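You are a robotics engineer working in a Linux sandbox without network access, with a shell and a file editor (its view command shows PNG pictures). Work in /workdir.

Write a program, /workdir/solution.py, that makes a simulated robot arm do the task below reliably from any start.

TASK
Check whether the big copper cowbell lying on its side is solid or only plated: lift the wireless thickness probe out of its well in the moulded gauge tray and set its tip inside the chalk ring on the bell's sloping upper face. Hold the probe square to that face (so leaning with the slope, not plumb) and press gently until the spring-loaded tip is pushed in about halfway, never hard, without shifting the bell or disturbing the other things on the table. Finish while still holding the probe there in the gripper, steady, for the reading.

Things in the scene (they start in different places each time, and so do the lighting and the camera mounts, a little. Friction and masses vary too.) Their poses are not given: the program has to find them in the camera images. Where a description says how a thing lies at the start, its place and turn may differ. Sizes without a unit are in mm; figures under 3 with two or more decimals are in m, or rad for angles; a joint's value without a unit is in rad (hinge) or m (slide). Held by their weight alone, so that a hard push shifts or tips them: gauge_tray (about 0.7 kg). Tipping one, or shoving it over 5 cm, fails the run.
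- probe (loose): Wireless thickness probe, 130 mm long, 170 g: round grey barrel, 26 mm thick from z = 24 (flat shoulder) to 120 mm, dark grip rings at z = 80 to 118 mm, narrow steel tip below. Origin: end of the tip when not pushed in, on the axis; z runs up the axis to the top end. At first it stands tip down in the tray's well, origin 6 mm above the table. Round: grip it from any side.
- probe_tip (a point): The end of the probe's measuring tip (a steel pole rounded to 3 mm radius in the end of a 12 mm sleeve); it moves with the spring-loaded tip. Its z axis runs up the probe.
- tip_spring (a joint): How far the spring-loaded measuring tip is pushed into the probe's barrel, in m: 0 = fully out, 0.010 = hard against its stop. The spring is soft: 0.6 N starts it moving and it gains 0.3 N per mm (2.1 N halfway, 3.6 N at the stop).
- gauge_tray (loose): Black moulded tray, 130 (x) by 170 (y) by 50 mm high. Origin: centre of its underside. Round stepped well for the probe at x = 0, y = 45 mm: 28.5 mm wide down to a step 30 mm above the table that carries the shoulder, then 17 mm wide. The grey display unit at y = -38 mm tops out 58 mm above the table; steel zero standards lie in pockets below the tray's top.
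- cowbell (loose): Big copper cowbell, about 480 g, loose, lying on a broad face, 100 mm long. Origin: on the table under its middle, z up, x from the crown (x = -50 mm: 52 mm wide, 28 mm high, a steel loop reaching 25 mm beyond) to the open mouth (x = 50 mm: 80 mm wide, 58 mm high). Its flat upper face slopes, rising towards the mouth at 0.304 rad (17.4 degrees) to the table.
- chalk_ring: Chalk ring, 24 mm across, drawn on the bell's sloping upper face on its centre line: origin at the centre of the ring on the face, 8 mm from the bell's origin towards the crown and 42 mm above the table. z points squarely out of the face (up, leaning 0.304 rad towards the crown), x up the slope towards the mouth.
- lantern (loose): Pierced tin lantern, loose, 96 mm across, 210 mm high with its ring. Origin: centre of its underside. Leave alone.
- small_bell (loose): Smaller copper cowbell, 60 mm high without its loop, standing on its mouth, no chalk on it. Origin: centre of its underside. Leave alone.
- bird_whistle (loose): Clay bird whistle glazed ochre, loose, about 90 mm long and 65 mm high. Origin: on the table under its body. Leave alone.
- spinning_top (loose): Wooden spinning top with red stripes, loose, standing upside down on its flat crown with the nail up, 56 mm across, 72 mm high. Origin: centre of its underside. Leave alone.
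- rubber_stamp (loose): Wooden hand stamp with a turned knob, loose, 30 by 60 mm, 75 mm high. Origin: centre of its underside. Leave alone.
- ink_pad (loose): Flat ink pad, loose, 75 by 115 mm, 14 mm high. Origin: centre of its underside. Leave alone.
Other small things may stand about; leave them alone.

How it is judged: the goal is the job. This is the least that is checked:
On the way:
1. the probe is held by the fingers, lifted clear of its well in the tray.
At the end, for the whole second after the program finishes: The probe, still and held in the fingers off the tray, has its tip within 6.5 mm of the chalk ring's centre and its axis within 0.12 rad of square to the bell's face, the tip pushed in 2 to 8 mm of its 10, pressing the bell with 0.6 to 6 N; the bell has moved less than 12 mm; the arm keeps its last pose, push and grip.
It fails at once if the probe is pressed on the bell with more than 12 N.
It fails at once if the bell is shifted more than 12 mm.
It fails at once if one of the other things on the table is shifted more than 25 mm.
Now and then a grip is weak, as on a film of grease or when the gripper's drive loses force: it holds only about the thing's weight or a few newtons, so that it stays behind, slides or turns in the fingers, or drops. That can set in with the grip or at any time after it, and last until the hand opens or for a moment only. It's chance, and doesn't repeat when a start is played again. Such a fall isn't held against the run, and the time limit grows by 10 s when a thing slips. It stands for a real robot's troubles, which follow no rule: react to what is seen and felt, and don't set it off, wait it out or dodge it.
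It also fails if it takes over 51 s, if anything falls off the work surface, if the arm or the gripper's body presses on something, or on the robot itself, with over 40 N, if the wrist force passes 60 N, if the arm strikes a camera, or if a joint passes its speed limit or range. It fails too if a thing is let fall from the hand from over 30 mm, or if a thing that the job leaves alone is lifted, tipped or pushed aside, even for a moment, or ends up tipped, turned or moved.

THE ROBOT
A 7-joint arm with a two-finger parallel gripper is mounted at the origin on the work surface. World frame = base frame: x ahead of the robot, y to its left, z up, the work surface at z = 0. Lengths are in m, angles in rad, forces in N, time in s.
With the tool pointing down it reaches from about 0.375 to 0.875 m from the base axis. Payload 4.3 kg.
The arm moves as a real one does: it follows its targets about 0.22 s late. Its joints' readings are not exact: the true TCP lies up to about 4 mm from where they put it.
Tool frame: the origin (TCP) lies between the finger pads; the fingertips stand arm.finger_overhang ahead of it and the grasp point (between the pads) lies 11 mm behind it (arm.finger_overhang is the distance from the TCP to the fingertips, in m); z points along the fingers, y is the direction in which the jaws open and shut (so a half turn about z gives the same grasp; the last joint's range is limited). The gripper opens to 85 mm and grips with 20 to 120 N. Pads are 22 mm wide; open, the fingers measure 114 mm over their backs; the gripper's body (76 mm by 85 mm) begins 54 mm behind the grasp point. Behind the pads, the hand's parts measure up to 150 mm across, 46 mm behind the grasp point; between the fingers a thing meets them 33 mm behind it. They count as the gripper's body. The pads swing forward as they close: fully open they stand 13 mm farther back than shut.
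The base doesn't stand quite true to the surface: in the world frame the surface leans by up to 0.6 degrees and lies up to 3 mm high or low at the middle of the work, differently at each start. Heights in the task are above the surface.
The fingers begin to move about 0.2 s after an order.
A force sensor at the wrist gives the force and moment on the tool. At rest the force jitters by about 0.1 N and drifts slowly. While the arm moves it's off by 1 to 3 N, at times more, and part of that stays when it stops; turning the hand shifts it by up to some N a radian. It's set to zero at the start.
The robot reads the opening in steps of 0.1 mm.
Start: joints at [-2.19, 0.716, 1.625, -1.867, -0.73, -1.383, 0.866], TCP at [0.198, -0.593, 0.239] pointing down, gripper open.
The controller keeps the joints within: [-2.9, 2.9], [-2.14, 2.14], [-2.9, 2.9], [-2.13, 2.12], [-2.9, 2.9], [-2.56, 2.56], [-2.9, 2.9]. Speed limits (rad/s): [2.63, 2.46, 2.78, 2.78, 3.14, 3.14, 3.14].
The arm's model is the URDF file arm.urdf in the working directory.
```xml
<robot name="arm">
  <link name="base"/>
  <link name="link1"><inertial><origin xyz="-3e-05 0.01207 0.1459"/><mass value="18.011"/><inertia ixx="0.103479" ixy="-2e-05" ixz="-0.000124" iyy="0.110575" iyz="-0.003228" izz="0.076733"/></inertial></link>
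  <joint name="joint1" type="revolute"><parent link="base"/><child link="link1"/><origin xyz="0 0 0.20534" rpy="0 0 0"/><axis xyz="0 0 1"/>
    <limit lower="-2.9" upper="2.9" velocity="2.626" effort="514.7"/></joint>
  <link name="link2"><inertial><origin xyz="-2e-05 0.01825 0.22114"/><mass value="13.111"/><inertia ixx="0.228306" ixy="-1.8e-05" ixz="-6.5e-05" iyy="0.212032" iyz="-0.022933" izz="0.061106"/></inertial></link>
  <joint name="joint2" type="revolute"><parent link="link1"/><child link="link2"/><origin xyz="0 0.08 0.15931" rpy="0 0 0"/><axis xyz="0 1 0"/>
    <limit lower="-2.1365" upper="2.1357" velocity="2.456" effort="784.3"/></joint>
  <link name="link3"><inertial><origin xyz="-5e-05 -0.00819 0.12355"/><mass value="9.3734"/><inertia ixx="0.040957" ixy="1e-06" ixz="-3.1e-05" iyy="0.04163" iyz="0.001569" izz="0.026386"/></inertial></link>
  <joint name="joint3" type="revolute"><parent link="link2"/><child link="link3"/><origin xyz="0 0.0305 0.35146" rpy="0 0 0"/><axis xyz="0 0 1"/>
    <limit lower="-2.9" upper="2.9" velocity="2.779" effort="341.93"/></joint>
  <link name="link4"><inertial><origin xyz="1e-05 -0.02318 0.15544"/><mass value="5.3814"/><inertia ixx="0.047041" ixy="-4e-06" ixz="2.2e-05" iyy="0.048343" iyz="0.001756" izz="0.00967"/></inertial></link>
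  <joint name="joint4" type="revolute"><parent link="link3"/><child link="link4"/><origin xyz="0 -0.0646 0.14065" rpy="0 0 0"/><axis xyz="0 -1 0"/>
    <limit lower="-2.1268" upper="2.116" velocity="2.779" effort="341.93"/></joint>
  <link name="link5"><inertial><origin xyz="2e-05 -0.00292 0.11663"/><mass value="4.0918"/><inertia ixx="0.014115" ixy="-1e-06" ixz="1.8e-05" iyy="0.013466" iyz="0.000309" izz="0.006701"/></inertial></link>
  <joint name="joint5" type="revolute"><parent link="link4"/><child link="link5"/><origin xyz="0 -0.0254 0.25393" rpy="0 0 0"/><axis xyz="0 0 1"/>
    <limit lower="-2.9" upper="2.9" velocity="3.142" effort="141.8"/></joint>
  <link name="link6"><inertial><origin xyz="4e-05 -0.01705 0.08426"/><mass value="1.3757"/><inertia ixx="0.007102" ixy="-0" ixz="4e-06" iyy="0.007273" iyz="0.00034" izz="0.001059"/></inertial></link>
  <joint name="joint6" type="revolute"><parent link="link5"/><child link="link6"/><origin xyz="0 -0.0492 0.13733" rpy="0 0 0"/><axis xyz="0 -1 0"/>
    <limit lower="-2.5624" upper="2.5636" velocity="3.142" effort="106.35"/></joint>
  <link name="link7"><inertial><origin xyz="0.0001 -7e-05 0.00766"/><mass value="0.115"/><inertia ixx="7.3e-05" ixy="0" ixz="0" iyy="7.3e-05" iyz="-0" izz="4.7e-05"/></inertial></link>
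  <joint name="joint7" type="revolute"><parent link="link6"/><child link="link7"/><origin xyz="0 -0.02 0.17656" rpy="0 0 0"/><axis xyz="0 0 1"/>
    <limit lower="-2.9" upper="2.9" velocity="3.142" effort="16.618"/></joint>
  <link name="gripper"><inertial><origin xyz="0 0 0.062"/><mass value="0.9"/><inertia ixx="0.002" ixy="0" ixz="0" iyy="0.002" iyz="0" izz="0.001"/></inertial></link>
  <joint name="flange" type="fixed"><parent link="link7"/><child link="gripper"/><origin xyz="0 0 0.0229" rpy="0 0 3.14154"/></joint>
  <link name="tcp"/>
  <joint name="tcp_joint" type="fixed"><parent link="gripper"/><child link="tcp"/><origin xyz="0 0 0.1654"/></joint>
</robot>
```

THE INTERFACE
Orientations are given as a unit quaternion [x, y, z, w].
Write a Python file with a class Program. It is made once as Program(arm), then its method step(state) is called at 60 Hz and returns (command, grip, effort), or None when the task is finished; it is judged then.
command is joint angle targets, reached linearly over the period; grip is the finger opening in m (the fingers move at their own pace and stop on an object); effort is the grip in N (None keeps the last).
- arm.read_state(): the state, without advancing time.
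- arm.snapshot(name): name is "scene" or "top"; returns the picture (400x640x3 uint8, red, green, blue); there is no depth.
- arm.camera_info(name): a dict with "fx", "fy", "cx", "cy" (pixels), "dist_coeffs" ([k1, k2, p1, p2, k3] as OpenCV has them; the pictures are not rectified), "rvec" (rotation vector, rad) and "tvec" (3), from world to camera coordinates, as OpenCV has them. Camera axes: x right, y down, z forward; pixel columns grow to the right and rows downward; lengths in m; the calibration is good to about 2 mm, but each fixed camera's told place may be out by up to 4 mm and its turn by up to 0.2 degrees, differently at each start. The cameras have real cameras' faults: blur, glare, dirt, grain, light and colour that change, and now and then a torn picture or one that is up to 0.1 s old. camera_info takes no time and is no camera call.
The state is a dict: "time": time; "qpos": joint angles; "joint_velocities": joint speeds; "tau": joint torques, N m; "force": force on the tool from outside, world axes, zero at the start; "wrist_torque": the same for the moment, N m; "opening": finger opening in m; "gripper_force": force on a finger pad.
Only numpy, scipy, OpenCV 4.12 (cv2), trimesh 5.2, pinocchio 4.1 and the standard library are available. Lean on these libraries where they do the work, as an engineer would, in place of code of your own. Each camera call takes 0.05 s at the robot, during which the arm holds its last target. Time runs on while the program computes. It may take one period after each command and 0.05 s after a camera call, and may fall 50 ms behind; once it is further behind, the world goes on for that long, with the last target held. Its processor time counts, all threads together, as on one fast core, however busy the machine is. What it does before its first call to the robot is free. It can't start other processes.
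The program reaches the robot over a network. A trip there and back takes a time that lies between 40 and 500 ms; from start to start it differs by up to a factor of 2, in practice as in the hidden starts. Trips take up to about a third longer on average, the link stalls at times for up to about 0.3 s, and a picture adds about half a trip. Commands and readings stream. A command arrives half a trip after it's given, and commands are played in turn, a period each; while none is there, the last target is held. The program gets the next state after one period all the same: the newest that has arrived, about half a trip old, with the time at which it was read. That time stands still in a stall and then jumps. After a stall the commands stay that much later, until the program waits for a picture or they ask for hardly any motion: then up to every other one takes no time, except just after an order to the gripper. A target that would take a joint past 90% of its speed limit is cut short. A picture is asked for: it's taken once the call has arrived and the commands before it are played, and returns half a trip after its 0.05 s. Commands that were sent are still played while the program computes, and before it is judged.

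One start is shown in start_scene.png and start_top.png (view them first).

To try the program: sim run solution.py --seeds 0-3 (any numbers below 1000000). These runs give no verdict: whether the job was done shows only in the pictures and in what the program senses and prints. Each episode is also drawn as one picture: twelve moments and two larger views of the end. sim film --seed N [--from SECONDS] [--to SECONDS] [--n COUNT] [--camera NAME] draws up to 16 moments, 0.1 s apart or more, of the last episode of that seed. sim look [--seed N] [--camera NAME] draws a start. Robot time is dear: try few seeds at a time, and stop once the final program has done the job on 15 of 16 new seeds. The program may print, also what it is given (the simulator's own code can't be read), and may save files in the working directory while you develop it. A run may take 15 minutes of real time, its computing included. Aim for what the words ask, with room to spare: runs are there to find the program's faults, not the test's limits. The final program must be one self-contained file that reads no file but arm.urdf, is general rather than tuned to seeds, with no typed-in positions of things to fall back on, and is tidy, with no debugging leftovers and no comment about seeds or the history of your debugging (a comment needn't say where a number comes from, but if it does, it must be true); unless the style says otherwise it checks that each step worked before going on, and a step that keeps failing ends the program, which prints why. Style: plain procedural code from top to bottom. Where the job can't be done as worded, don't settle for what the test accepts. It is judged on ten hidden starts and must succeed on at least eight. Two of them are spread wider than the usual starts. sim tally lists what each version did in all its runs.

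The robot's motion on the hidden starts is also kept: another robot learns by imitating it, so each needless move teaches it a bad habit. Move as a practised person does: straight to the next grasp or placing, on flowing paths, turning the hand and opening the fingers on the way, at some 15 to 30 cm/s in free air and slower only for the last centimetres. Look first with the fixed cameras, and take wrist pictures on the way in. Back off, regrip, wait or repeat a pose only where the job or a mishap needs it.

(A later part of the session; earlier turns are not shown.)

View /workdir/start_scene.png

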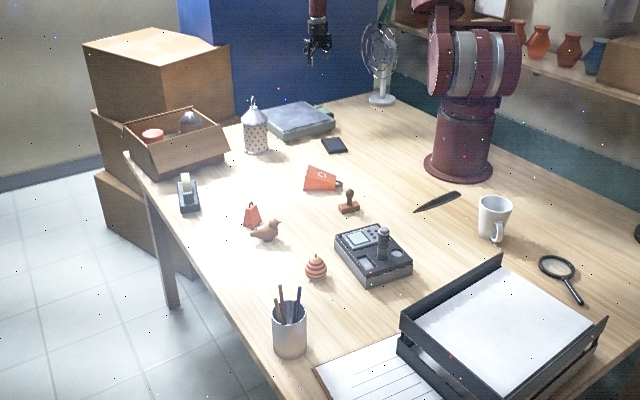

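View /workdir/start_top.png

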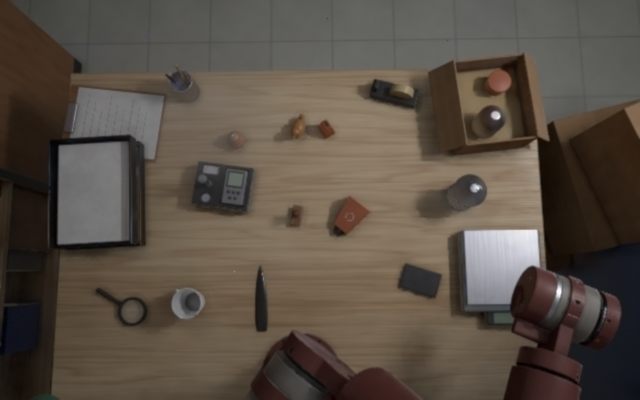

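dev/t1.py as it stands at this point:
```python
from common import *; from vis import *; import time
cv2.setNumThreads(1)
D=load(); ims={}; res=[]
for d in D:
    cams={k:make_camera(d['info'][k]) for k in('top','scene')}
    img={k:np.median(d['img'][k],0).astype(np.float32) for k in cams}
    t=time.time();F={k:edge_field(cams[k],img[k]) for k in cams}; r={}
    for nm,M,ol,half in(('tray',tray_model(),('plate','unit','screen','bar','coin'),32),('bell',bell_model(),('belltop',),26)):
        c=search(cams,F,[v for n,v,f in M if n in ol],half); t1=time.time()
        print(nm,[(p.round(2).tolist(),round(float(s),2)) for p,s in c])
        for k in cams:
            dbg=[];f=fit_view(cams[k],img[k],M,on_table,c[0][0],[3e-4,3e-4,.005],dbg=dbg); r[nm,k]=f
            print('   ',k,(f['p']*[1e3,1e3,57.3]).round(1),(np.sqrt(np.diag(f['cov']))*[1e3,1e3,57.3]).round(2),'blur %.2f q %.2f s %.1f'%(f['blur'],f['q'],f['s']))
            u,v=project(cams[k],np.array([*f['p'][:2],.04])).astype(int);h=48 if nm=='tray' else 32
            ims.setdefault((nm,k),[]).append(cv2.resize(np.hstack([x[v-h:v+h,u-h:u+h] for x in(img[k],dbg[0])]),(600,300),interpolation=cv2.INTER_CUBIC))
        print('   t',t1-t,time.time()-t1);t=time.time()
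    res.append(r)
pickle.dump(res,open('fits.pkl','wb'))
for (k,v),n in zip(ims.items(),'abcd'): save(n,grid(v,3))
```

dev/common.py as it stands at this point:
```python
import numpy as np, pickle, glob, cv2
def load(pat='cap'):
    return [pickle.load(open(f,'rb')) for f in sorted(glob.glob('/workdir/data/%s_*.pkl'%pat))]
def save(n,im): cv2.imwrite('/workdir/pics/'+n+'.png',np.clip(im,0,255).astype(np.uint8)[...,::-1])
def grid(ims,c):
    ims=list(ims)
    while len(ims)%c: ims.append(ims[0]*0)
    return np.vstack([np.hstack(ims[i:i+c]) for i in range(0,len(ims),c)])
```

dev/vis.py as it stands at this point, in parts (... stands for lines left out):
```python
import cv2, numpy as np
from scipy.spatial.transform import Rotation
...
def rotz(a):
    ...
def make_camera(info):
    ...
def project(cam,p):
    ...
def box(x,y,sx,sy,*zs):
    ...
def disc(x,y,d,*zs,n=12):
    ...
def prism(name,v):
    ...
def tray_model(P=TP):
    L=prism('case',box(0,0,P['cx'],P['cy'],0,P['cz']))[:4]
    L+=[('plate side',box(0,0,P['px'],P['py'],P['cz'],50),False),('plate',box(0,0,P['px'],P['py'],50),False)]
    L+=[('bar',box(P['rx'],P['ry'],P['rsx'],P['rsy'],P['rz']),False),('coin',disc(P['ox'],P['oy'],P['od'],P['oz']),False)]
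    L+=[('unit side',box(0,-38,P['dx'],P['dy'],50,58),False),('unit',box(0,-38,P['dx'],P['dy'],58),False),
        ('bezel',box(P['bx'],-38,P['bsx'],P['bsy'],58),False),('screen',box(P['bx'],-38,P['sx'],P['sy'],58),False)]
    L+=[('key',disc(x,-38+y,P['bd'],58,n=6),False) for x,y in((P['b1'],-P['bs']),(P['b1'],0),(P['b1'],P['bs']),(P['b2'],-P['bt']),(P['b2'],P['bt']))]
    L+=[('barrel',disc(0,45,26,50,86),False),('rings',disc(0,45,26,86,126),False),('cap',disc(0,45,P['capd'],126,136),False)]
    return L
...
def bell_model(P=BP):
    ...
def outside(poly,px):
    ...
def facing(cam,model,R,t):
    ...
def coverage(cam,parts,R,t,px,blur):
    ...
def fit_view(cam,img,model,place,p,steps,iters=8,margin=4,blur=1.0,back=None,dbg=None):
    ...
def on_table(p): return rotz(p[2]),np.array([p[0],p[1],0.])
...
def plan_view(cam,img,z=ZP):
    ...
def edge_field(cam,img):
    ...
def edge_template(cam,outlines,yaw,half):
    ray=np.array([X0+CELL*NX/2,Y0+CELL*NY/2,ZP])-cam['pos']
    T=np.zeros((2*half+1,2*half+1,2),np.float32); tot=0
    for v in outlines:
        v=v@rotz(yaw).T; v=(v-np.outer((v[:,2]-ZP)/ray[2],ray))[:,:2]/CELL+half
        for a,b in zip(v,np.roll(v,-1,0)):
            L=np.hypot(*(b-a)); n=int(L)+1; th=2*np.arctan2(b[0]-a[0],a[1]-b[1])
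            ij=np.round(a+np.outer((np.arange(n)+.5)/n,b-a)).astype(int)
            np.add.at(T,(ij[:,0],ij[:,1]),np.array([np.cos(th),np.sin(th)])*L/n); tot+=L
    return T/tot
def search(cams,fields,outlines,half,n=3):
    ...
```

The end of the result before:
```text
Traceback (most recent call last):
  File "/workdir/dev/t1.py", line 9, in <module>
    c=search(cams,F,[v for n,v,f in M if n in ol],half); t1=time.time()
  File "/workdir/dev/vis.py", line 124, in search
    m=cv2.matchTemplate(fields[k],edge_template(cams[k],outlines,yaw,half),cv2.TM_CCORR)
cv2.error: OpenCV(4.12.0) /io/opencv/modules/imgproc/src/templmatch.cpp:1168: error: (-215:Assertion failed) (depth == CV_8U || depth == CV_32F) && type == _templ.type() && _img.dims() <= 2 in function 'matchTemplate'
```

```bash
cd /workdir/dev; sed -i 's/    return T\/tot/    return T\/np.float32(tot)/' vis.py; OMP_NUM_THREADS=1 python t1.py
```

```text
tray [([0.55, 0.15, 5.89], 0.95), ([0.55, 0.15, 2.75], 0.57), ([0.52, 0.08, 2.75], 0.48)]
    top [553.5 147.6 336.5] [0.03 0.03 0.02] blur 1.05 q 0.91 s 6.0
    scene [551.1 155.9 336.9] [0.04 0.06 0.04] blur 0.50 q 0.77 s 15.5
   t 1.3230955600738525 0.7213280200958252
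bell [([0.55, -0.18, 5.63], 0.86), ([0.57, 0.11, 4.19], 0.61), ([0.85, -0.33, 4.45], 0.58)]
    top [ 547.8 -183.9  323.7] [0.1  0.08 0.1 ] blur 1.36 q 0.80 s 5.5
    scene [ 549.1 -168.4  323.3] [0.08 0.09 0.1 ] blur 0.66 q 0.82 s 12.0
   t 1.559396743774414 0.2823183536529541
tray [([0.53, -0.27, 0.39], 0.83), ([0.52, -0.26, 3.53], 0.56), ([0.56, -0.35, 3.53], 0.41)]
    top [ 526.4 -267.7   25.3] [0.03 0.03 0.03] blur 1.03 q 0.91 s 4.6
    scene [ 537.3 -263.4   25.4] [0.07 0.07 0.07] blur 0.50 q 0.84 s 15.0
   t 1.3082668781280518 0.6630239486694336
bell [([0.53, 0.27, 0.0], 0.9), ([0.54, -0.31, 3.53], 0.64), ([0.48, -0.24, 3.67], 0.6)]
    top [528.1 272.4  -7.2] [0.07 0.05 0.07] blur 1.30 q 0.95 s 5.6
    scene [537.1 270.4  -7.3] [0.05 0.05 0.07] blur 0.50 q 0.89 s 13.8
   t 1.6552422046661377 0.3086268901824951
tray [([0.53, -0.14, 0.13], 0.84), ([0.52, -0.14, 3.27], 0.55), ([0.53, -0.22, 3.27], 0.38)]
    top [ 524.9 -144.1    4.6] [0.02 0.03 0.02] blur 0.87 q 0.91 s 7.5
    scene [ 529.6 -136.6    4.2] [0.04 0.05 0.04] blur 0.50 q 0.90 s 11.0
   t 1.3557195663452148 0.7344586849212646
bell [([0.48, 0.18, 5.89], 0.86), ([0.3, -0.35, 0.92], 0.66), ([0.52, -0.18, 3.14], 0.62)]
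    top [480.3 175.4 333.1] [0.06 0.05 0.06] blur 1.12 q 0.91 s 6.4
    scene [484.1 181.4 331.6] [0.04 0.04 0.06] blur 0.50 q 0.92 s 9.8
   t 1.6769216060638428 0.3277747631072998
tray [([0.57, 0.15, 5.76], 0.77), ([0.56, 0.14, 2.62], 0.5), ([0.53, 0.08, 2.62], 0.43)]
    top [574.1 145.4 331.8] [0.05 0.04 0.04] blur 1.07 q 0.75 s 11.3
    scene [559.2 138.4 332.5] [0.04 0.04 0.03] blur 0.50 q 0.83 s 15.8
   t 1.3019793033599854 0.7316989898681641
bell [([0.57, -0.16, 0.26], 0.75), ([0.56, 0.19, 4.32], 0.63), ([0.84, -0.33, 4.45], 0.58)]
    top [ 571.5 -158.5   20.1] [0.08 0.08 0.09] blur 1.55 q 0.85 s 5.9
    scene [ 559.2 -165.2   17.9] [0.06 0.08 0.1 ] blur 0.50 q 0.94 s 14.0
   t 1.5628161430358887 0.20899581909179688
tray [([0.57, 0.18, 5.89], 1.07), ([0.57, 0.18, 2.75], 0.63), ([0.6, 0.25, 2.75], 0.47)]
    top [571.2 176.  335.5] [0.03 0.03 0.03] blur 0.98 q 0.94 s 6.9
    scene [571.6 177.7 335.6] [0.04 0.05 0.03] blur 0.59 q 0.81 s 14.8
   t 1.3030898571014404 0.8554091453552246
bell [([0.54, -0.23, 5.76], 0.91), ([0.59, 0.13, 4.19], 0.59), ([0.84, -0.33, 4.45], 0.57)]
    top [ 541.7 -224.8  336.5] [0.11 0.12 0.13] blur 1.55 q 0.85 s 6.3
    scene [ 539.7 -229.6  333.6] [0.08 0.12 0.12] blur 0.50 q 0.79 s 14.5
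   t 1.6652684211730957 0.2472689151763916
tray [([0.41, -0.27, 6.02], 0.82), ([0.41, -0.26, 2.88], 0.5), ([0.41, -0.28, 3.01], 0.35)]
    top [ 411.  -266.   347.2] [0.03 0.03 0.02] blur 1.13 q 0.91 s 5.0
    scene [ 416.7 -267.4  347.8] [0.08 0.13 0.07] blur 0.50 q 0.79 s 19.2
   t 1.302790641784668 0.6927902698516846
bell [([0.57, 0.24, 5.63], 1.05), ([0.38, -0.22, 4.58], 0.58), ([0.43, -0.15, 2.62], 0.55)]
    top [566.6 247.1 323.3] [0.03 0.03 0.04] blur 0.77 q 0.98 s 4.7
    scene [566.  242.9 323.7] [0.04 0.05 0.06] blur 0.50 q 0.77 s 16.5
   t 1.6215362548828125 0.28225278854370117
tray [([0.62, 0.27, 6.15], 1.05), ([0.62, 0.27, 3.01], 0.59), ([0.61, 0.19, 3.01], 0.45)]
    top [620.8 267.3 352.7] [0.03 0.03 0.03] blur 0.97 q 0.92 s 6.5
    scene [625.6 268.6 352.7] [0.04 0.04 0.04] blur 0.57 q 0.72 s 15.2
   t 1.2694058418273926 0.7868309020996094
bell [([0.59, -0.2, 6.02], 0.87), ([0.6, 0.22, 2.88], 0.58), ([0.39, -0.33, 5.11], 0.56)]
    top [ 588.2 -195.6  346.9] [0.1  0.07 0.09] blur 1.33 q 0.91 s 6.3
    scene [ 592.5 -195.9  346.4] [0.07 0.11 0.11] blur 0.50 q 0.79 s 13.6
   t 1.6215391159057617 0.23200583457946777
tray [([0.51, -0.08, 6.02], 0.95), ([0.51, -0.09, 2.88], 0.57), ([0.49, -0.16, 2.88], 0.43)]
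    top [507.5 -83.8 344.1] [0.02 0.02 0.02] blur 0.90 q 0.91 s 7.4
    scene [503.8 -82.8 344.5] [0.04 0.06 0.04] blur 0.50 q 0.90 s 11.1
   t 1.208940029144287 0.6027438640594482
bell [([0.55, 0.25, 0.52], 0.92), ([0.83, -0.33, 4.45], 0.61), ([0.54, -0.06, 4.32], 0.59)]
    top [544.5 256.4  26.8] [0.06 0.05 0.07] blur 1.19 q 0.83 s 6.3
    scene [537.5 253.8  25.9] [0.05 0.05 0.07] blur 0.50 q 0.79 s 12.1
   t 1.5595295429229736 0.3020594120025635
tray [([0.63, -0.26, 0.26], 0.86), ([0.62, -0.25, 3.4], 0.57), ([0.62, -0.23, 0.26], 0.39)]
    top [ 627.8 -259.9   15.8] [0.02 0.03 0.02] blur 0.93 q 0.93 s 9.3
    scene [ 627.2 -248.2   15.7] [0.05 0.07 0.05] blur 0.50 q 0.87 s 14.7
   t 1.3005263805389404 0.7768499851226807
bell [([0.58, 0.19, 0.65], 0.98), ([0.3, -0.35, 1.05], 0.62), ([0.58, -0.24, 5.37], 0.62)]
    top [580.2 185.8  35.1] [0.06 0.06 0.07] blur 1.14 q 0.84 s 8.5
    scene [576.2 191.8  33.2] [0.05 0.06 0.07] blur 0.50 q 0.93 s 17.6
   t 1.605466604232788 0.27510595321655273
tray [([0.63, 0.18, 0.26], 0.87), ([0.63, 0.18, 3.4], 0.55), ([0.65, 0.1, 3.4], 0.4)]
    top [627.1 174.5  16. ] [0.03 0.03 0.03] blur 0.90 q 0.91 s 2.6
    scene [631.2 180.2  16. ] [0.02 0.02 0.02] blur 0.50 q 0.63 s 11.6
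   t 1.3203763961791992 0.845543384552002
bell [([0.58, -0.22, 6.02], 0.82), ([0.63, 0.13, 3.4], 0.63), ([0.65, 0.14, 0.26], 0.6)]
    top [ 574.8 -224.8  349. ] [0.11 0.11 0.12] blur 1.38 q 0.85 s 2.4
    scene [ 576.8 -222.1  348.6] [0.07 0.11 0.11] blur 0.50 q 0.89 s 12.9
   t 1.6082594394683838 0.2672278881072998
tray [([0.47, 0.31, 5.76], 0.74), ([0.48, 0.32, 2.62], 0.46), ([0.44, 0.24, 2.62], 0.34)]
    top [470.9 305.1 332.9] [0.03 0.03 0.03] blur 1.05 q 0.90 s 5.9
    scene [480.8 311.4 331.9] [0.03 0.03 0.03] blur 0.60 q 0.59 s 15.1
   t 1.2703757286071777 0.7144694328308105
bell [([0.48, -0.16, 5.76], 0.65), ([0.84, -0.33, 4.32], 0.58), ([0.49, 0.26, 4.06], 0.51)]
    top [ 482.4 -159.4  333.4] [0.1  0.16 0.18] blur 1.52 q 0.88 s 2.3
    scene [ 491.1 -153.6  329.5] [0.12 0.16 0.15] blur 0.70 q 0.61 s 13.1
   t 1.5877187252044678 0.2389228343963623
tray [([0.55, 0.09, 5.89], 0.95), ([0.54, 0.09, 2.75], 0.61), ([0.52, 0.02, 2.75], 0.42)]
    top [546.7  89.9 339.6] [0.03 0.03 0.02] blur 0.98 q 0.90 s 9.2
    scene [548.2  93.6 339.8] [0.03 0.05 0.03] blur 0.50 q 0.85 s 13.9
   t 1.2387363910675049 0.759181022644043
bell [([0.53, -0.24, 0.52], 0.76), ([0.84, -0.33, 4.45], 0.63), ([0.53, 0.14, 4.45], 0.56)]
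    top [ 531.5 -252.9   29.9] [0.07 0.1  0.09] blur 1.63 q 0.76 s 8.2
    scene [ 534.1 -248.9   27.6] [0.07 0.09 0.11] blur 0.50 q 0.93 s 13.8
   t 1.6067655086517334 0.2333965301513672
```

View /workdir/pics/b.png

View /workdir/pics/c.png

View /workdir/pics/d.png

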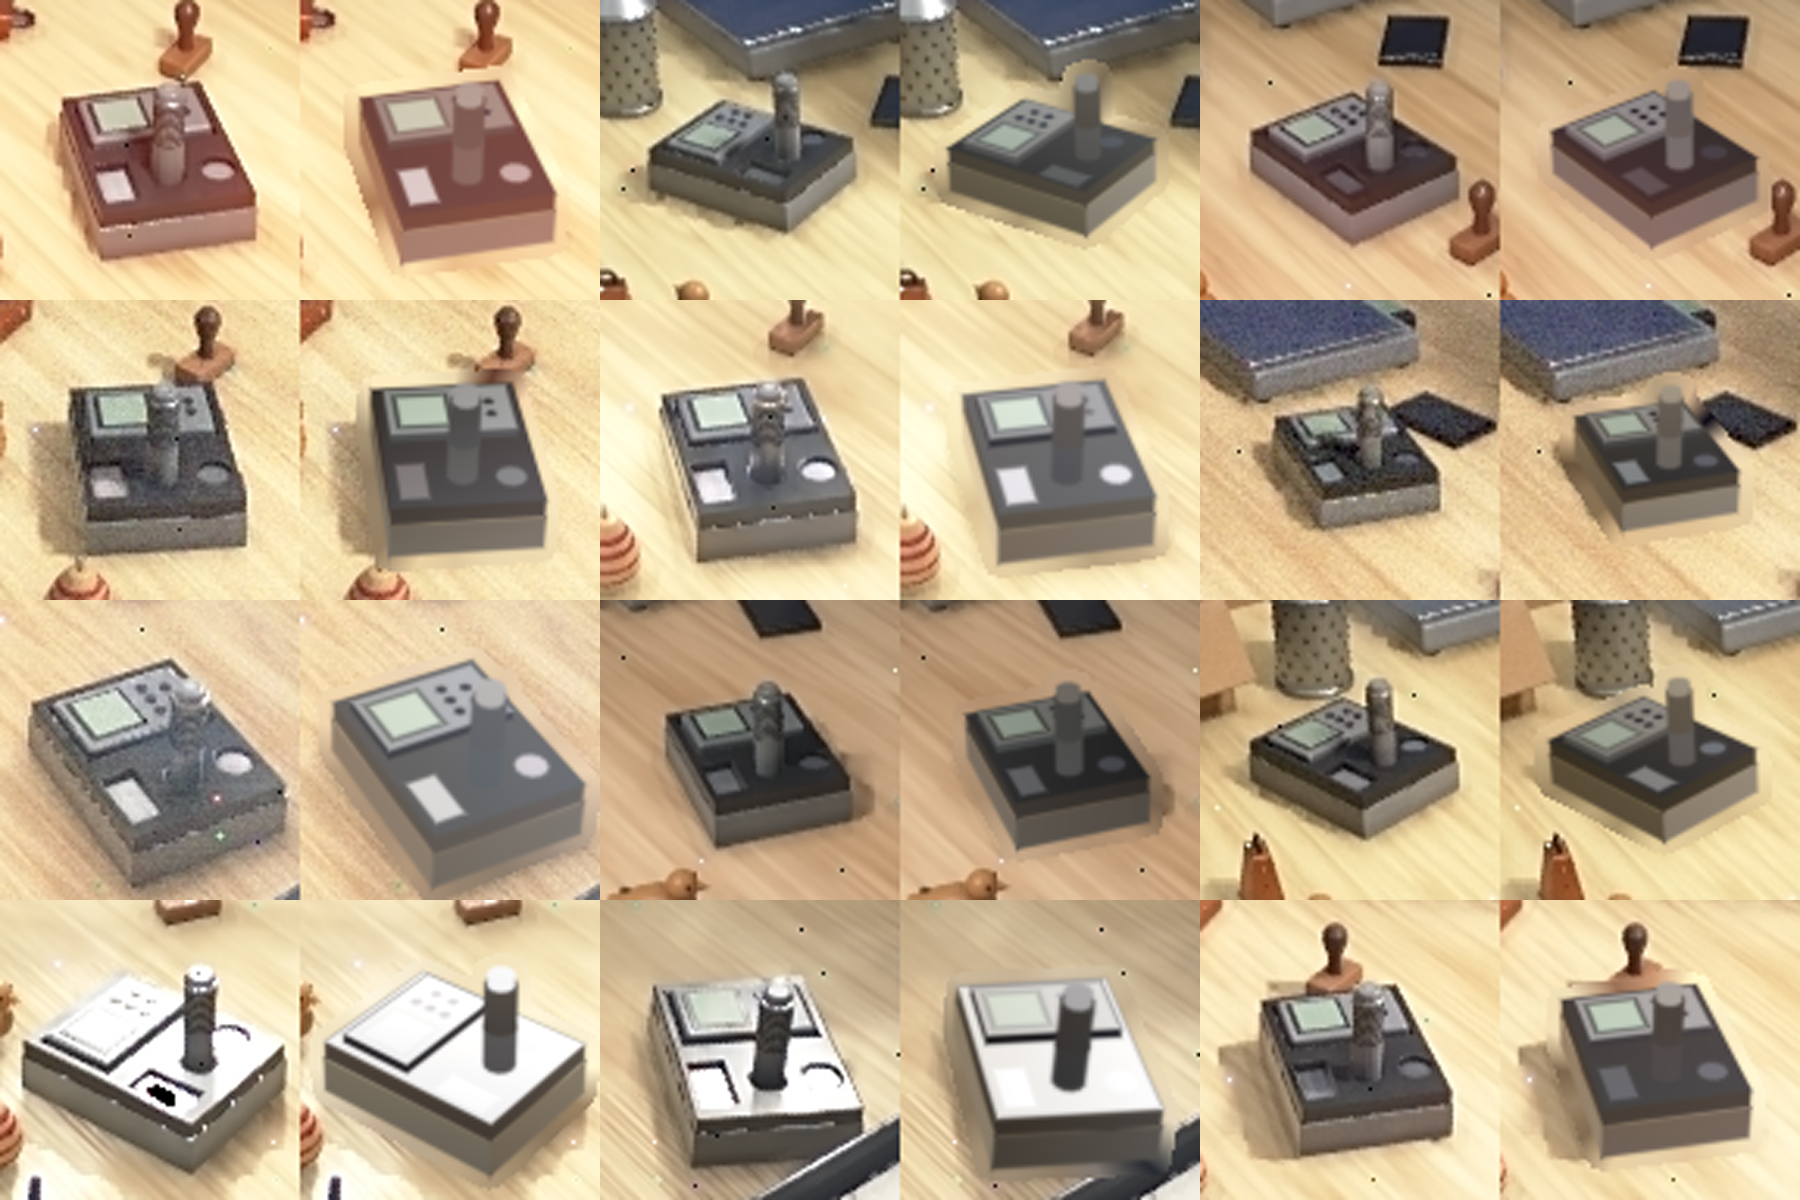

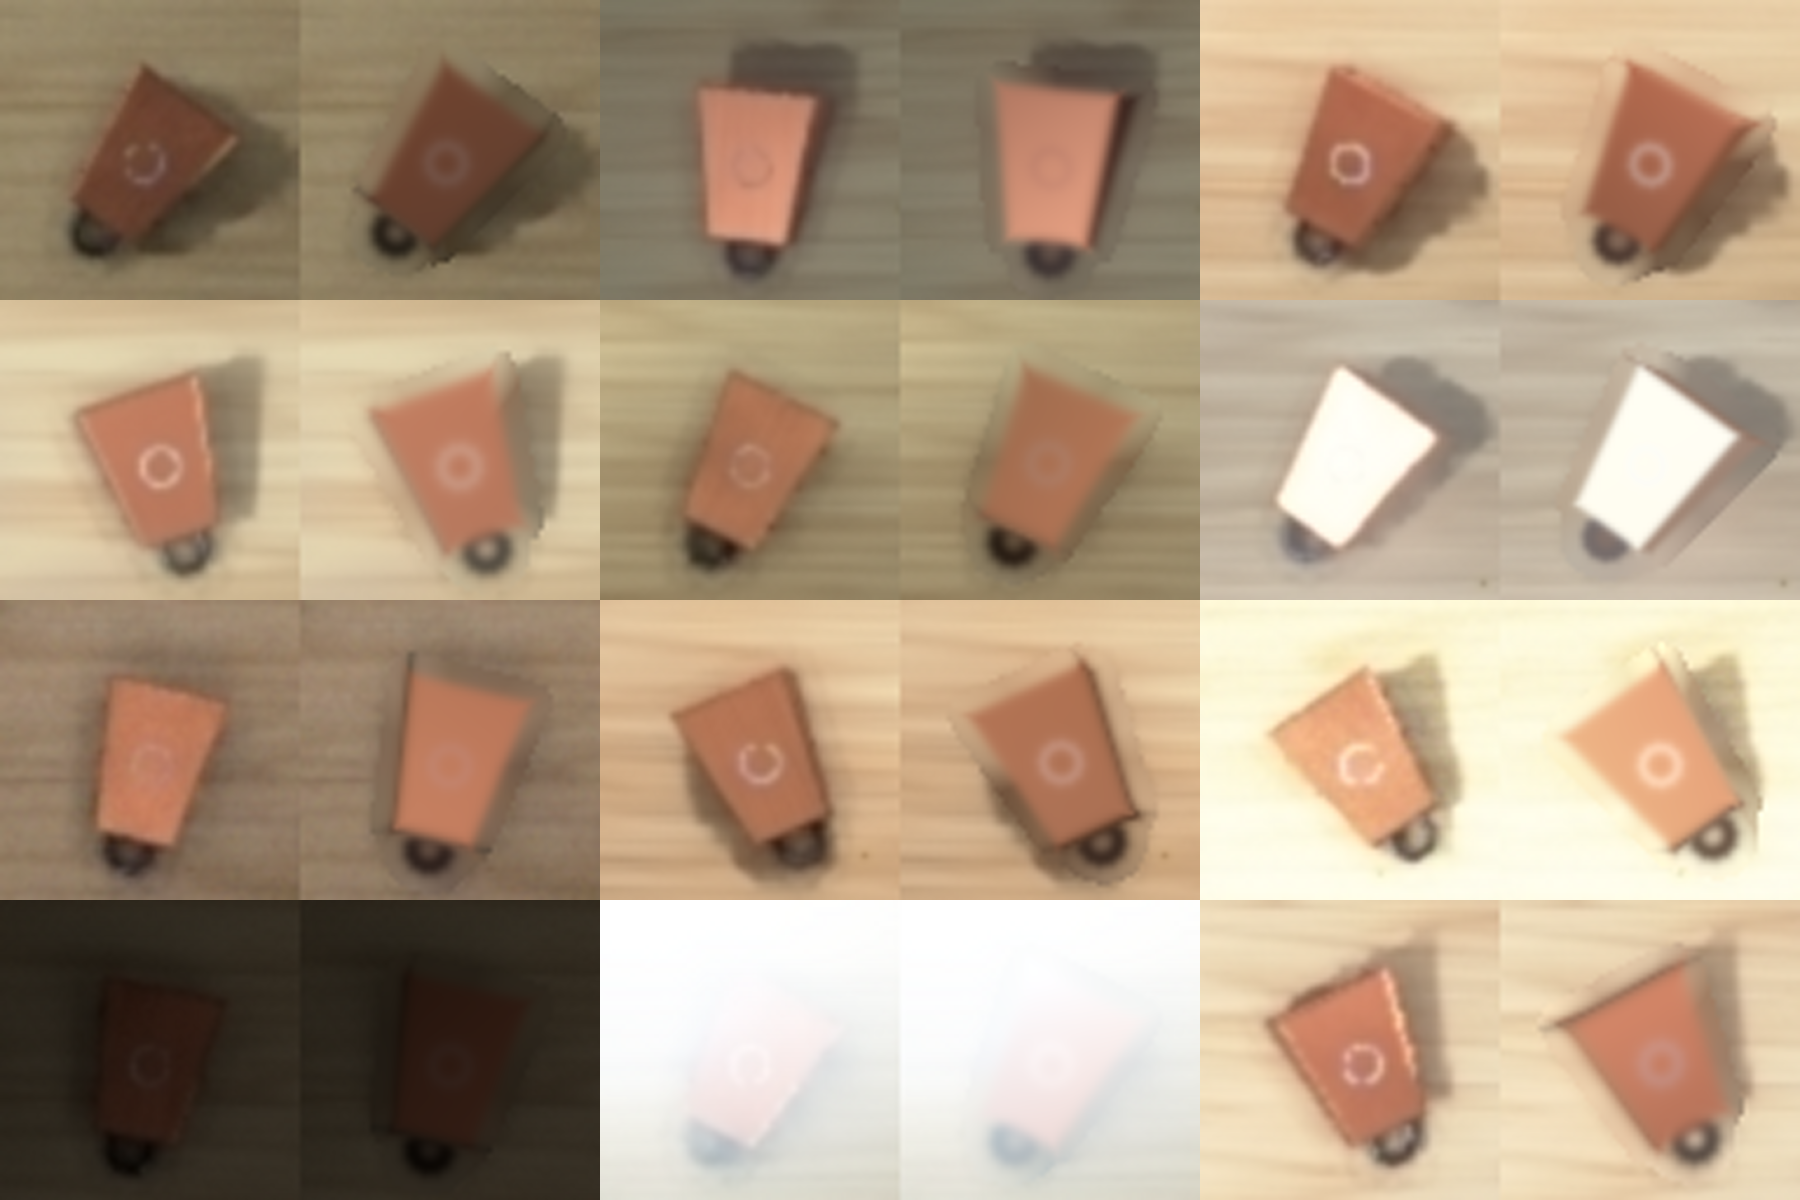

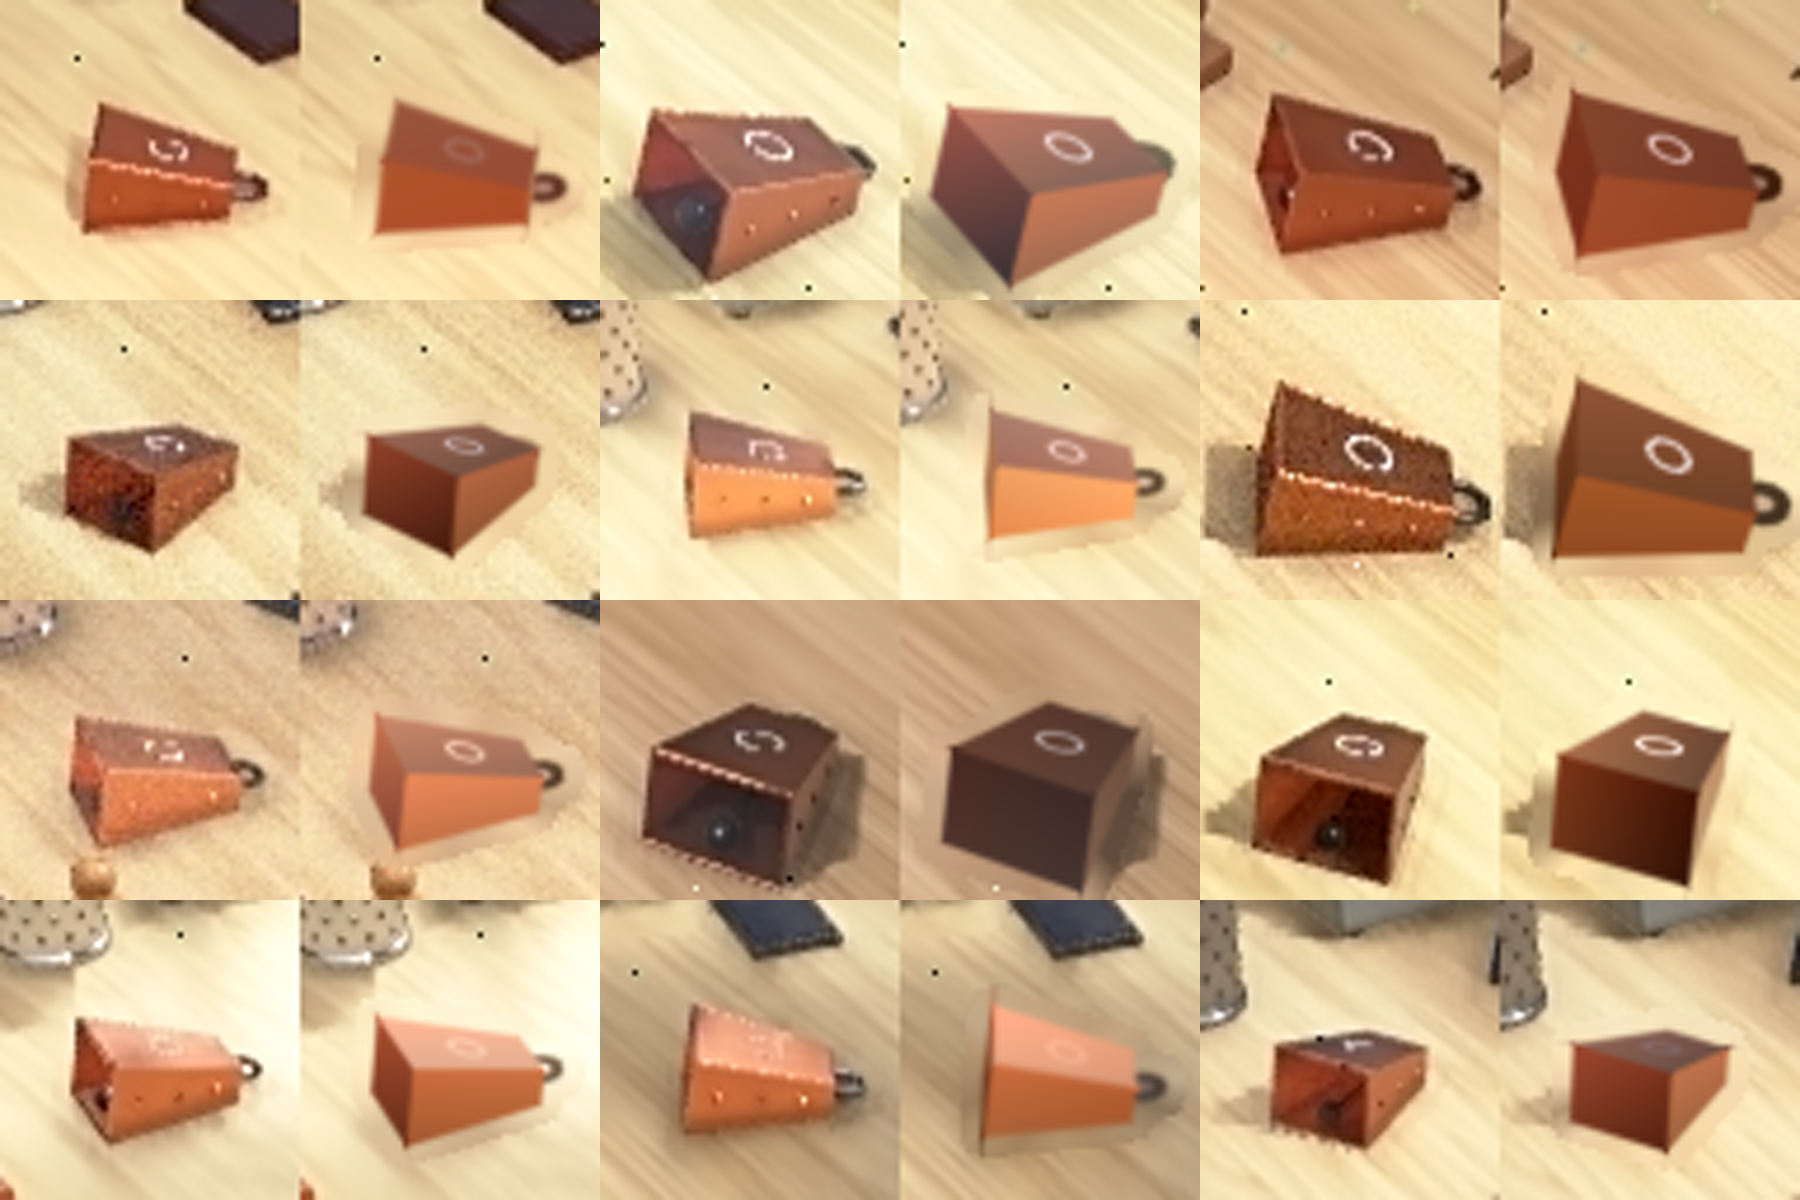

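```bash
cd /workdir/dev; cat > vis2.py <<'E'
from vis import *
def prism(name,v):
    out=[(name,v,False)]
    for i in range(4):
        j=(i+1)%4; out.append((name+str(i),v[[i,j,j+4,i+4]],True))
    return out
TP=dict(cx=130,cy=170,cz=33,px=128,py=168,dx=110,dy=66,bx=24,bsx=50,bsy=50,sx=42,sy=42,rx=42,ry=45,rsx=24,rsy=46,rz=46,ox=-42,oy=45,od=26,oz=46,b1=-17,b2=-36,bd=9,bs=15,bt=9,capd=22,z0=0,pz=50)
def tray_model(P=TP):
    L=prism('case',box(0,0,P['cx'],P['cy'],P['z0'],P['cz']))
    L+=[('plate side',box(0,0,P['px'],P['py'],P['cz'],P['pz']),False),('plate',box(0,0,P['px'],P['py'],P['pz']),False)]
    L+=[('bar',box(P['rx'],P['ry'],P['rsx'],P['rsy'],P['rz']),False),('coin',disc(P['ox'],P['oy'],P['od'],P['oz']),False)]
    L+=[('unit side',box(0,-38,P['dx'],P['dy'],50,58),False),('unit',box(0,-38,P['dx'],P['dy'],58),False),
        ('bezel',box(P['bx'],-38,P['bsx'],P['bsy'],58),False),('screen',box(P['bx'],-38,P['sx'],P['sy'],58),False)]
    L+=[('key',disc(x,-38+y,P['bd'],58,n=6),False) for x,y in((P['b1'],-P['bs']),(P['b1'],0),(P['b1'],P['bs']),(P['b2'],-P['bt']),(P['b2'],P['bt']))]
    L+=[('barrel',disc(0,45,26,50,86),False),('rings',disc(0,45,26,86,126),False),('cap',disc(0,45,P['capd'],126,136),False)]
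    return L
BP=dict(x0=-50.5,x1=50.5,tx0=-54.7,tx1=41.7,w0=52,w1=80,lx=-60,ld=32,li=14,lz=13,ro=24,z0=0,zt=0)
def bell_model(P=BP):
    z=lambda x:42+(x+8)*np.tan(SL)+P['zt']
    a,b=P['w0']/2,P['w1']/2; o=P['z0']
    v=MM*np.array([[P['x1'],b,o],[P['x0'],a,o],[P['x0'],-a,o],[P['x1'],-b,o],[P['tx1'],b,z(P['tx1'])],[P['tx0'],a,z(P['tx0'])],[P['tx0'],-a,z(P['tx0'])],[P['tx1'],-b,z(P['tx1'])]])
    F=Rotation.from_rotvec([0,-SL,0]).as_matrix(); c=np.array([-8,0,42])*MM
    L=[('loop',disc(P['lx'],0,P['ld'],P['lz']-2,P['lz']+2),False),('eye',disc(P['lx'],0,P['li'],P['lz']),False)]
    L+=prism('bell',v)+[('face',v[4:],False)]
    L+=[('chalk',disc(0,0,P['ro']+2.5,0)@F.T+c,False),('face',disc(0,0,P['ro']-2.5,0)@F.T+c,False)]
    return L
def placed(model,R,t): return [(n,v@R.T+t,f) for n,v,f in model]
def faces_camera(cam,v):
    n=np.cross(v[1]-v[0],v[2]-v[1]); e=cam['pos']-v[0]
    return n@e>0.25*np.linalg.norm(n)*np.linalg.norm(e)
def render(polys,slots,shape):
    cov=np.zeros((max(slots)+2,)+shape,np.float32); cov[-1]=1
    for poly,slot in zip(polys[::-1],slots[::-1]):
        h=cv2.convexHull(poly.astype(np.float32))[:,0]
        u,v,w,hh=cv2.boundingRect(h); u0,v0=max(u-1,0),max(v-1,0);u1,v1=min(u+w+2,shape[1]),min(v+hh+2,shape[0])
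        if u1<=u0 or v1<=v0: continue
        e=np.concatenate([h[1:],h[:1]])-h; e/=np.hypot(e[:,:1],e[:,1:])+1e-9
        du=(np.arange(u0,u1,dtype=np.float32)-h[:,:1])*e[:,1:]; dv=(np.arange(v0,v1,dtype=np.float32)-h[:,1:])*e[:,:1]
        a=np.clip((dv[:,:,None]-du[:,None,:]).min(0)+0.5,0,1)
        free=cov[-1,v0:v1,u0:u1]; a=np.maximum(a-(1-free),0) if False else a*free
        cov[slot,v0:v1,u0:u1]+=a; free-=a
    return cov
def fit_view(cam,img,shape_of,p,steps,blur,iters=7,margin=4,dbg=None,nfree=None):
    p=np.array(p,float); steps=np.array(steps,float); nfree=nfree or len(p)
    for it in range(iters):
        if it in(0,3):
            parts=shape_of(p); keep=[i for i,(n,v,f) in enumerate(parts) if not f or faces_camera(cam,v)]
            names=list(dict.fromkeys(parts[i][0] for i in keep)); slots=[names.index(parts[i][0]) for i in keep]
            uv=[project(cam,parts[i][1]) for i in keep]; al=np.vstack(uv)
            lo=np.maximum(al.min(0).astype(int)-margin-2,0); hi=np.minimum(al.max(0).astype(int)+margin+4,img.shape[1::-1]); shape=tuple(hi-lo)[::-1]
            mask=(render([q-lo for q in uv],slots,shape)[-1]<.5).astype(np.uint8)
            mask=cv2.dilate(mask,cv2.getStructuringElement(cv2.MORPH_ELLIPSE,(2*margin+1,)*2))
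            r,c=np.nonzero(mask); y=img[r+lo[1],c+lo[0]].astype(np.float32)
            d=np.stack([(c-c.mean())/c.std(),(r-r.mean())/r.std()]).astype(np.float32)
            sect=np.maximum(0,1-abs((np.arctan2(d[1],d[0])*8/np.pi-np.arange(16,dtype=np.float32)[:,None]+8)%16-8))
            w=np.ones(len(r),np.float32)
        def basis(p):
            parts=shape_of(p); cov=render([project(cam,parts[i][1])-lo for i in keep],slots,shape)
            cov=cv2.GaussianBlur(cov.reshape(-1,shape[1]),(0,0),blur).reshape(cov.shape)[:,r,c]
            return np.vstack([cov[:-1],sect*cov[-1],d*(1-cov[-1])])
        B=basis(p)
        for _ in range(2):
            Bw=B*w; G=np.linalg.inv((Bw@B.T).astype(float)+1e-2*np.eye(len(B))).astype(np.float32)@Bw
            col=G@y; res=y-B.T@col; e2=(res**2).sum(1); s2=np.median(e2)+1.0
            w=1/(1+e2/(10*s2))
        J=[]
        n=len(p) if it==iters-1 else nfree
        for k in range(n):
            q=p.copy(); q[k]+=steps[k]
            dy=(basis(q)-B).T@col
            J.append((dy-B.T@(G@dy)).ravel())
        J=np.array(J); Jw=J*np.repeat(w,3); H=(Jw@J.T).astype(float)+1e-6*np.eye(n); g=Jw@res.ravel()
        dp=np.clip(np.linalg.solve(H[:nfree,:nfree],g[:nfree])*1.3,-12,12)
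        p[:nfree]+=dp*steps[:nfree]
    C=np.linalg.inv(H)*s2*np.outer(steps,steps)
    Bb=np.vstack([sect,d]); r0=y-Bb.T@np.linalg.lstsq(Bb.T,y,rcond=None)[0]
    out=dict(p=p,cov=C,H=H/s2,g=g/s2,q=1-e2.sum()/(r0**2).sum(),s=s2**.5,last=dp)
    if dbg is not None:
        o=img.copy().astype(float); o[r+lo[1],c+lo[0]]=B.T@col; dbg.append(o)
    return out
BLUR=dict(top=0.85,scene=0.45)
E
cat > t2.py <<'E'
from common import *; from vis2 import *; import time,sys
cv2.setNumThreads(1)
D=load(); F=pickle.load(open('fits.pkl','rb'))
nm=sys.argv[1]; P,M=(TP,tray_model) if nm=='tray' else (BP,bell_model); P=dict(P); K=list(P)
for rnd in range(6):
    HH=np.eye(len(K))*3.; gg=np.zeros(len(K)); qs=[]
    for d,f in zip(D,F):
        for k in('top','scene'):
            cam=make_camera(d['info'][k]); img=np.median(d['img'][k],0)
            o=fit_view(cam,img,lambda p:placed(M(dict(zip(K,p[3:]))),*on_table(p)),[*f[nm,k]['p'][:3],*P.values()],[3e-4,3e-4,.005]+[.3]*len(K),BLUR[k],iters=3,nfree=3)
            f[nm,k]=o;H,g=o['H'],o['g'];A=H[3:,:3]@np.linalg.inv(H[:3,:3]); HH+=H[3:,3:]-A@H[:3,3:]; gg+=g[3:]-A@g[:3]; qs.append(o['q'])
    dp=np.linalg.solve(HH,gg)*.3*1.3
    for k,x in zip(K,dp): P[k]+=x
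    print(np.mean(qs[::2]).round(3),np.mean(qs[1::2]).round(3),{k:round(float(v),1) for k,v in P.items()})
for f in F: print(((f[nm,'scene']['p']-f[nm,'top']['p'])[:3]*[1e3,1e3,57.3]).round(1))
E
export OMP_NUM_THREADS=1; python t2.py tray > o1 & python t2.py bell > o2; wait; cat o1 o2
cat > k1.py <<'E'
import pinocchio as pin, numpy as np
m=pin.buildModelFromUrdf('/workdir/arm.urdf');d=m.createData();f=m.getFrameId('tcp')
q=np.array([-2.19, 0.716, 1.625, -1.867, -0.73, -1.383, 0.866]);pin.framesForwardKinematics(m,d,q);print(d.oMf[f]);[print(i,d.oMi[i].translation.round(3)) for i in range(1,8)]
E
python k1.py
```

```text
0.898 0.789 {'cx': 132.3, 'cy': 171.6, 'cz': 34.6, 'px': 128.5, 'py': 168.5, 'dx': 108.8, 'dy': 65.9, 'bx': 22.0, 'bsx': 49.6, 'bsy': 49.6, 'sx': 41.3, 'sy': 42.1, 'rx': 43.4, 'ry': 44.6, 'rsx': 24.6, 'rsy': 45.7, 'rz': 45.8, 'ox': -44.1, 'oy': 44.7, 'od': 26.5, 'oz': 46.5, 'b1': -17.8, 'b2': -35.7, 'bd': 10.4, 'bs': 14.9, 'bt': 8.1, 'capd': 22.3, 'z0': 1.1, 'pz': 50.3}
0.921 0.819 {'cx': 133.3, 'cy': 172.2, 'cz': 35.4, 'px': 128.7, 'py': 168.6, 'dx': 108.0, 'dy': 65.6, 'bx': 22.0, 'bsx': 48.5, 'bsy': 48.7, 'sx': 41.4, 'sy': 42.8, 'rx': 43.7, 'ry': 44.4, 'rsx': 24.7, 'rsy': 45.6, 'rz': 45.4, 'ox': -44.1, 'oy': 44.8, 'od': 26.6, 'oz': 47.0, 'b1': -17.9, 'b2': -35.8, 'bd': 10.8, 'bs': 14.9, 'bt': 7.9, 'capd': 22.4, 'z0': 1.6, 'pz': 50.5}
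0.923 0.825 {'cx': 133.5, 'cy': 172.2, 'cz': 35.9, 'px': 128.8, 'py': 168.6, 'dx': 107.4, 'dy': 65.2, 'bx': 21.9, 'bsx': 48.4, 'bsy': 48.6, 'sx': 41.5, 'sy': 43.0, 'rx': 43.9, 'ry': 44.4, 'rsx': 24.7, 'rsy': 45.6, 'rz': 45.1, 'ox': -44.1, 'oy': 44.8, 'od': 26.6, 'oz': 47.3, 'b1': -17.9, 'b2': -35.7, 'bd': 10.9, 'bs': 14.9, 'bt': 7.9, 'capd': 22.5, 'z0': 1.8, 'pz': 50.7}
0.923 0.827 {'cx': 133.6, 'cy': 172.2, 'cz': 36.2, 'px': 128.8, 'py': 168.5, 'dx': 107.0, 'dy': 64.8, 'bx': 21.9, 'bsx': 48.3, 'bsy': 48.5, 'sx': 41.6, 'sy': 43.0, 'rx': 43.9, 'ry': 44.4, 'rsx': 24.7, 'rsy': 45.6, 'rz': 44.9, 'ox': -44.1, 'oy': 44.8, 'od': 26.6, 'oz': 47.4, 'b1': -17.9, 'b2': -35.8, 'bd': 11.0, 'bs': 14.9, 'bt': 7.9, 'capd': 22.5, 'z0': 2.0, 'pz': 50.8}
0.924 0.828 {'cx': 133.7, 'cy': 172.2, 'cz': 36.3, 'px': 128.7, 'py': 168.5, 'dx': 106.6, 'dy': 64.4, 'bx': 21.9, 'bsx': 48.4, 'bsy': 48.5, 'sx': 41.6, 'sy': 43.0, 'rx': 43.9, 'ry': 44.4, 'rsx': 24.7, 'rsy': 45.5, 'rz': 44.7, 'ox': -44.2, 'oy': 44.7, 'od': 26.6, 'oz': 47.5, 'b1': -17.9, 'b2': -35.8, 'bd': 11.1, 'bs': 14.9, 'bt': 7.9, 'capd': 22.5, 'z0': 2.1, 'pz': 50.9}
0.924 0.828 {'cx': 133.7, 'cy': 172.2, 'cz': 36.5, 'px': 128.7, 'py': 168.4, 'dx': 106.3, 'dy': 64.0, 'bx': 21.9, 'bsx': 48.4, 'bsy': 48.5, 'sx': 41.6, 'sy': 43.0, 'rx': 43.9, 'ry': 44.4, 'rsx': 24.7, 'rsy': 45.5, 'rz': 44.7, 'ox': -44.2, 'oy': 44.7, 'od': 26.6, 'oz': 47.5, 'b1': -17.9, 'b2': -35.8, 'bd': 11.2, 'bs': 14.9, 'bt': 7.9, 'capd': 22.5, 'z0': 2.3, 'pz': 51.0}
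[-2.3  8.8 -0. ]
[11.7  5.8  0.1]
[ 5.5  8.8 -0.6]
[-14.1  -6.7   0.2]
[1.1 2.1 0.1]
[ 6.  -1.1  0. ]
[ 5.1  1.2 -0.3]
[-3.1  2.1  0.1]
[-0.4 12.7 -0.3]
[ 4.5  6.3 -0.1]
[11.   6.5 -0.4]
[1.6 4.6 0. ]
0.865 0.839 {'x0': -50.5, 'x1': 50.3, 'tx0': -53.8, 'tx1': 41.7, 'w0': 51.6, 'w1': 79.4, 'lx': -59.7, 'ld': 33.9, 'li': 15.5, 'lz': 12.1, 'ro': 24.0, 'z0': 0.1, 'zt': -0.2}
0.882 0.848 {'x0': -50.2, 'x1': 50.3, 'tx0': -53.4, 'tx1': 41.8, 'w0': 51.5, 'w1': 79.1, 'lx': -59.1, 'ld': 35.1, 'li': 16.5, 'lz': 11.6, 'ro': 24.0, 'z0': 0.1, 'zt': -0.3}
0.886 0.85 {'x0': -49.9, 'x1': 50.2, 'tx0': -53.3, 'tx1': 41.8, 'w0': 51.4, 'w1': 79.0, 'lx': -58.6, 'ld': 36.0, 'li': 17.4, 'lz': 11.3, 'ro': 24.1, 'z0': -0.0, 'zt': -0.5}
0.888 0.852 {'x0': -49.8, 'x1': 50.2, 'tx0': -53.3, 'tx1': 41.8, 'w0': 51.4, 'w1': 78.9, 'lx': -58.3, 'ld': 36.6, 'li': 18.0, 'lz': 11.0, 'ro': 24.1, 'z0': -0.2, 'zt': -0.7}
0.888 0.852 {'x0': -49.7, 'x1': 50.2, 'tx0': -53.3, 'tx1': 41.8, 'w0': 51.4, 'w1': 78.9, 'lx': -58.1, 'ld': 37.0, 'li': 18.5, 'lz': 10.8, 'ro': 24.1, 'z0': -0.3, 'zt': -0.8}
0.89 0.852 {'x0': -49.6, 'x1': 50.2, 'tx0': -53.2, 'tx1': 41.8, 'w0': 51.4, 'w1': 78.8, 'lx': -57.9, 'ld': 37.3, 'li': 19.1, 'lz': 10.6, 'ro': 24.1, 'z0': -0.3, 'zt': -0.9}
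[ 0.  15.7  1.2]
[ 8.9 -2.6  0.5]
[ 3.2  5.  -0.8]
[-12.8  -7.9  -2.2]
[ 0.5 -6.  -0.8]
[-0.6 -5.2  0.9]
[ 4.5 -2.1 -0.5]
[-7.  -3.1 -0.8]
[-4.5  8.4  0.2]
[ 1.9  1.1 -0.1]
[ 9.4  4.9 -3.3]
[ 2.7  3.9 -2.3]
  R =
    0.317029    -0.948416   0.00056579
   -0.948416    -0.317029  6.34488e-05
 0.000119196 -0.000556719           -1
  p =   0.19821 -0.592769  0.239197

1 [0.    0.    0.205]
2 [ 0.065 -0.046  0.365]
3 [-0.044 -0.252  0.63 ]
4 [-0.123 -0.369  0.694]
5 [ 0.099 -0.478  0.63 ]
6 [ 0.205 -0.574  0.604]
7 [ 0.198 -0.593  0.427]
```

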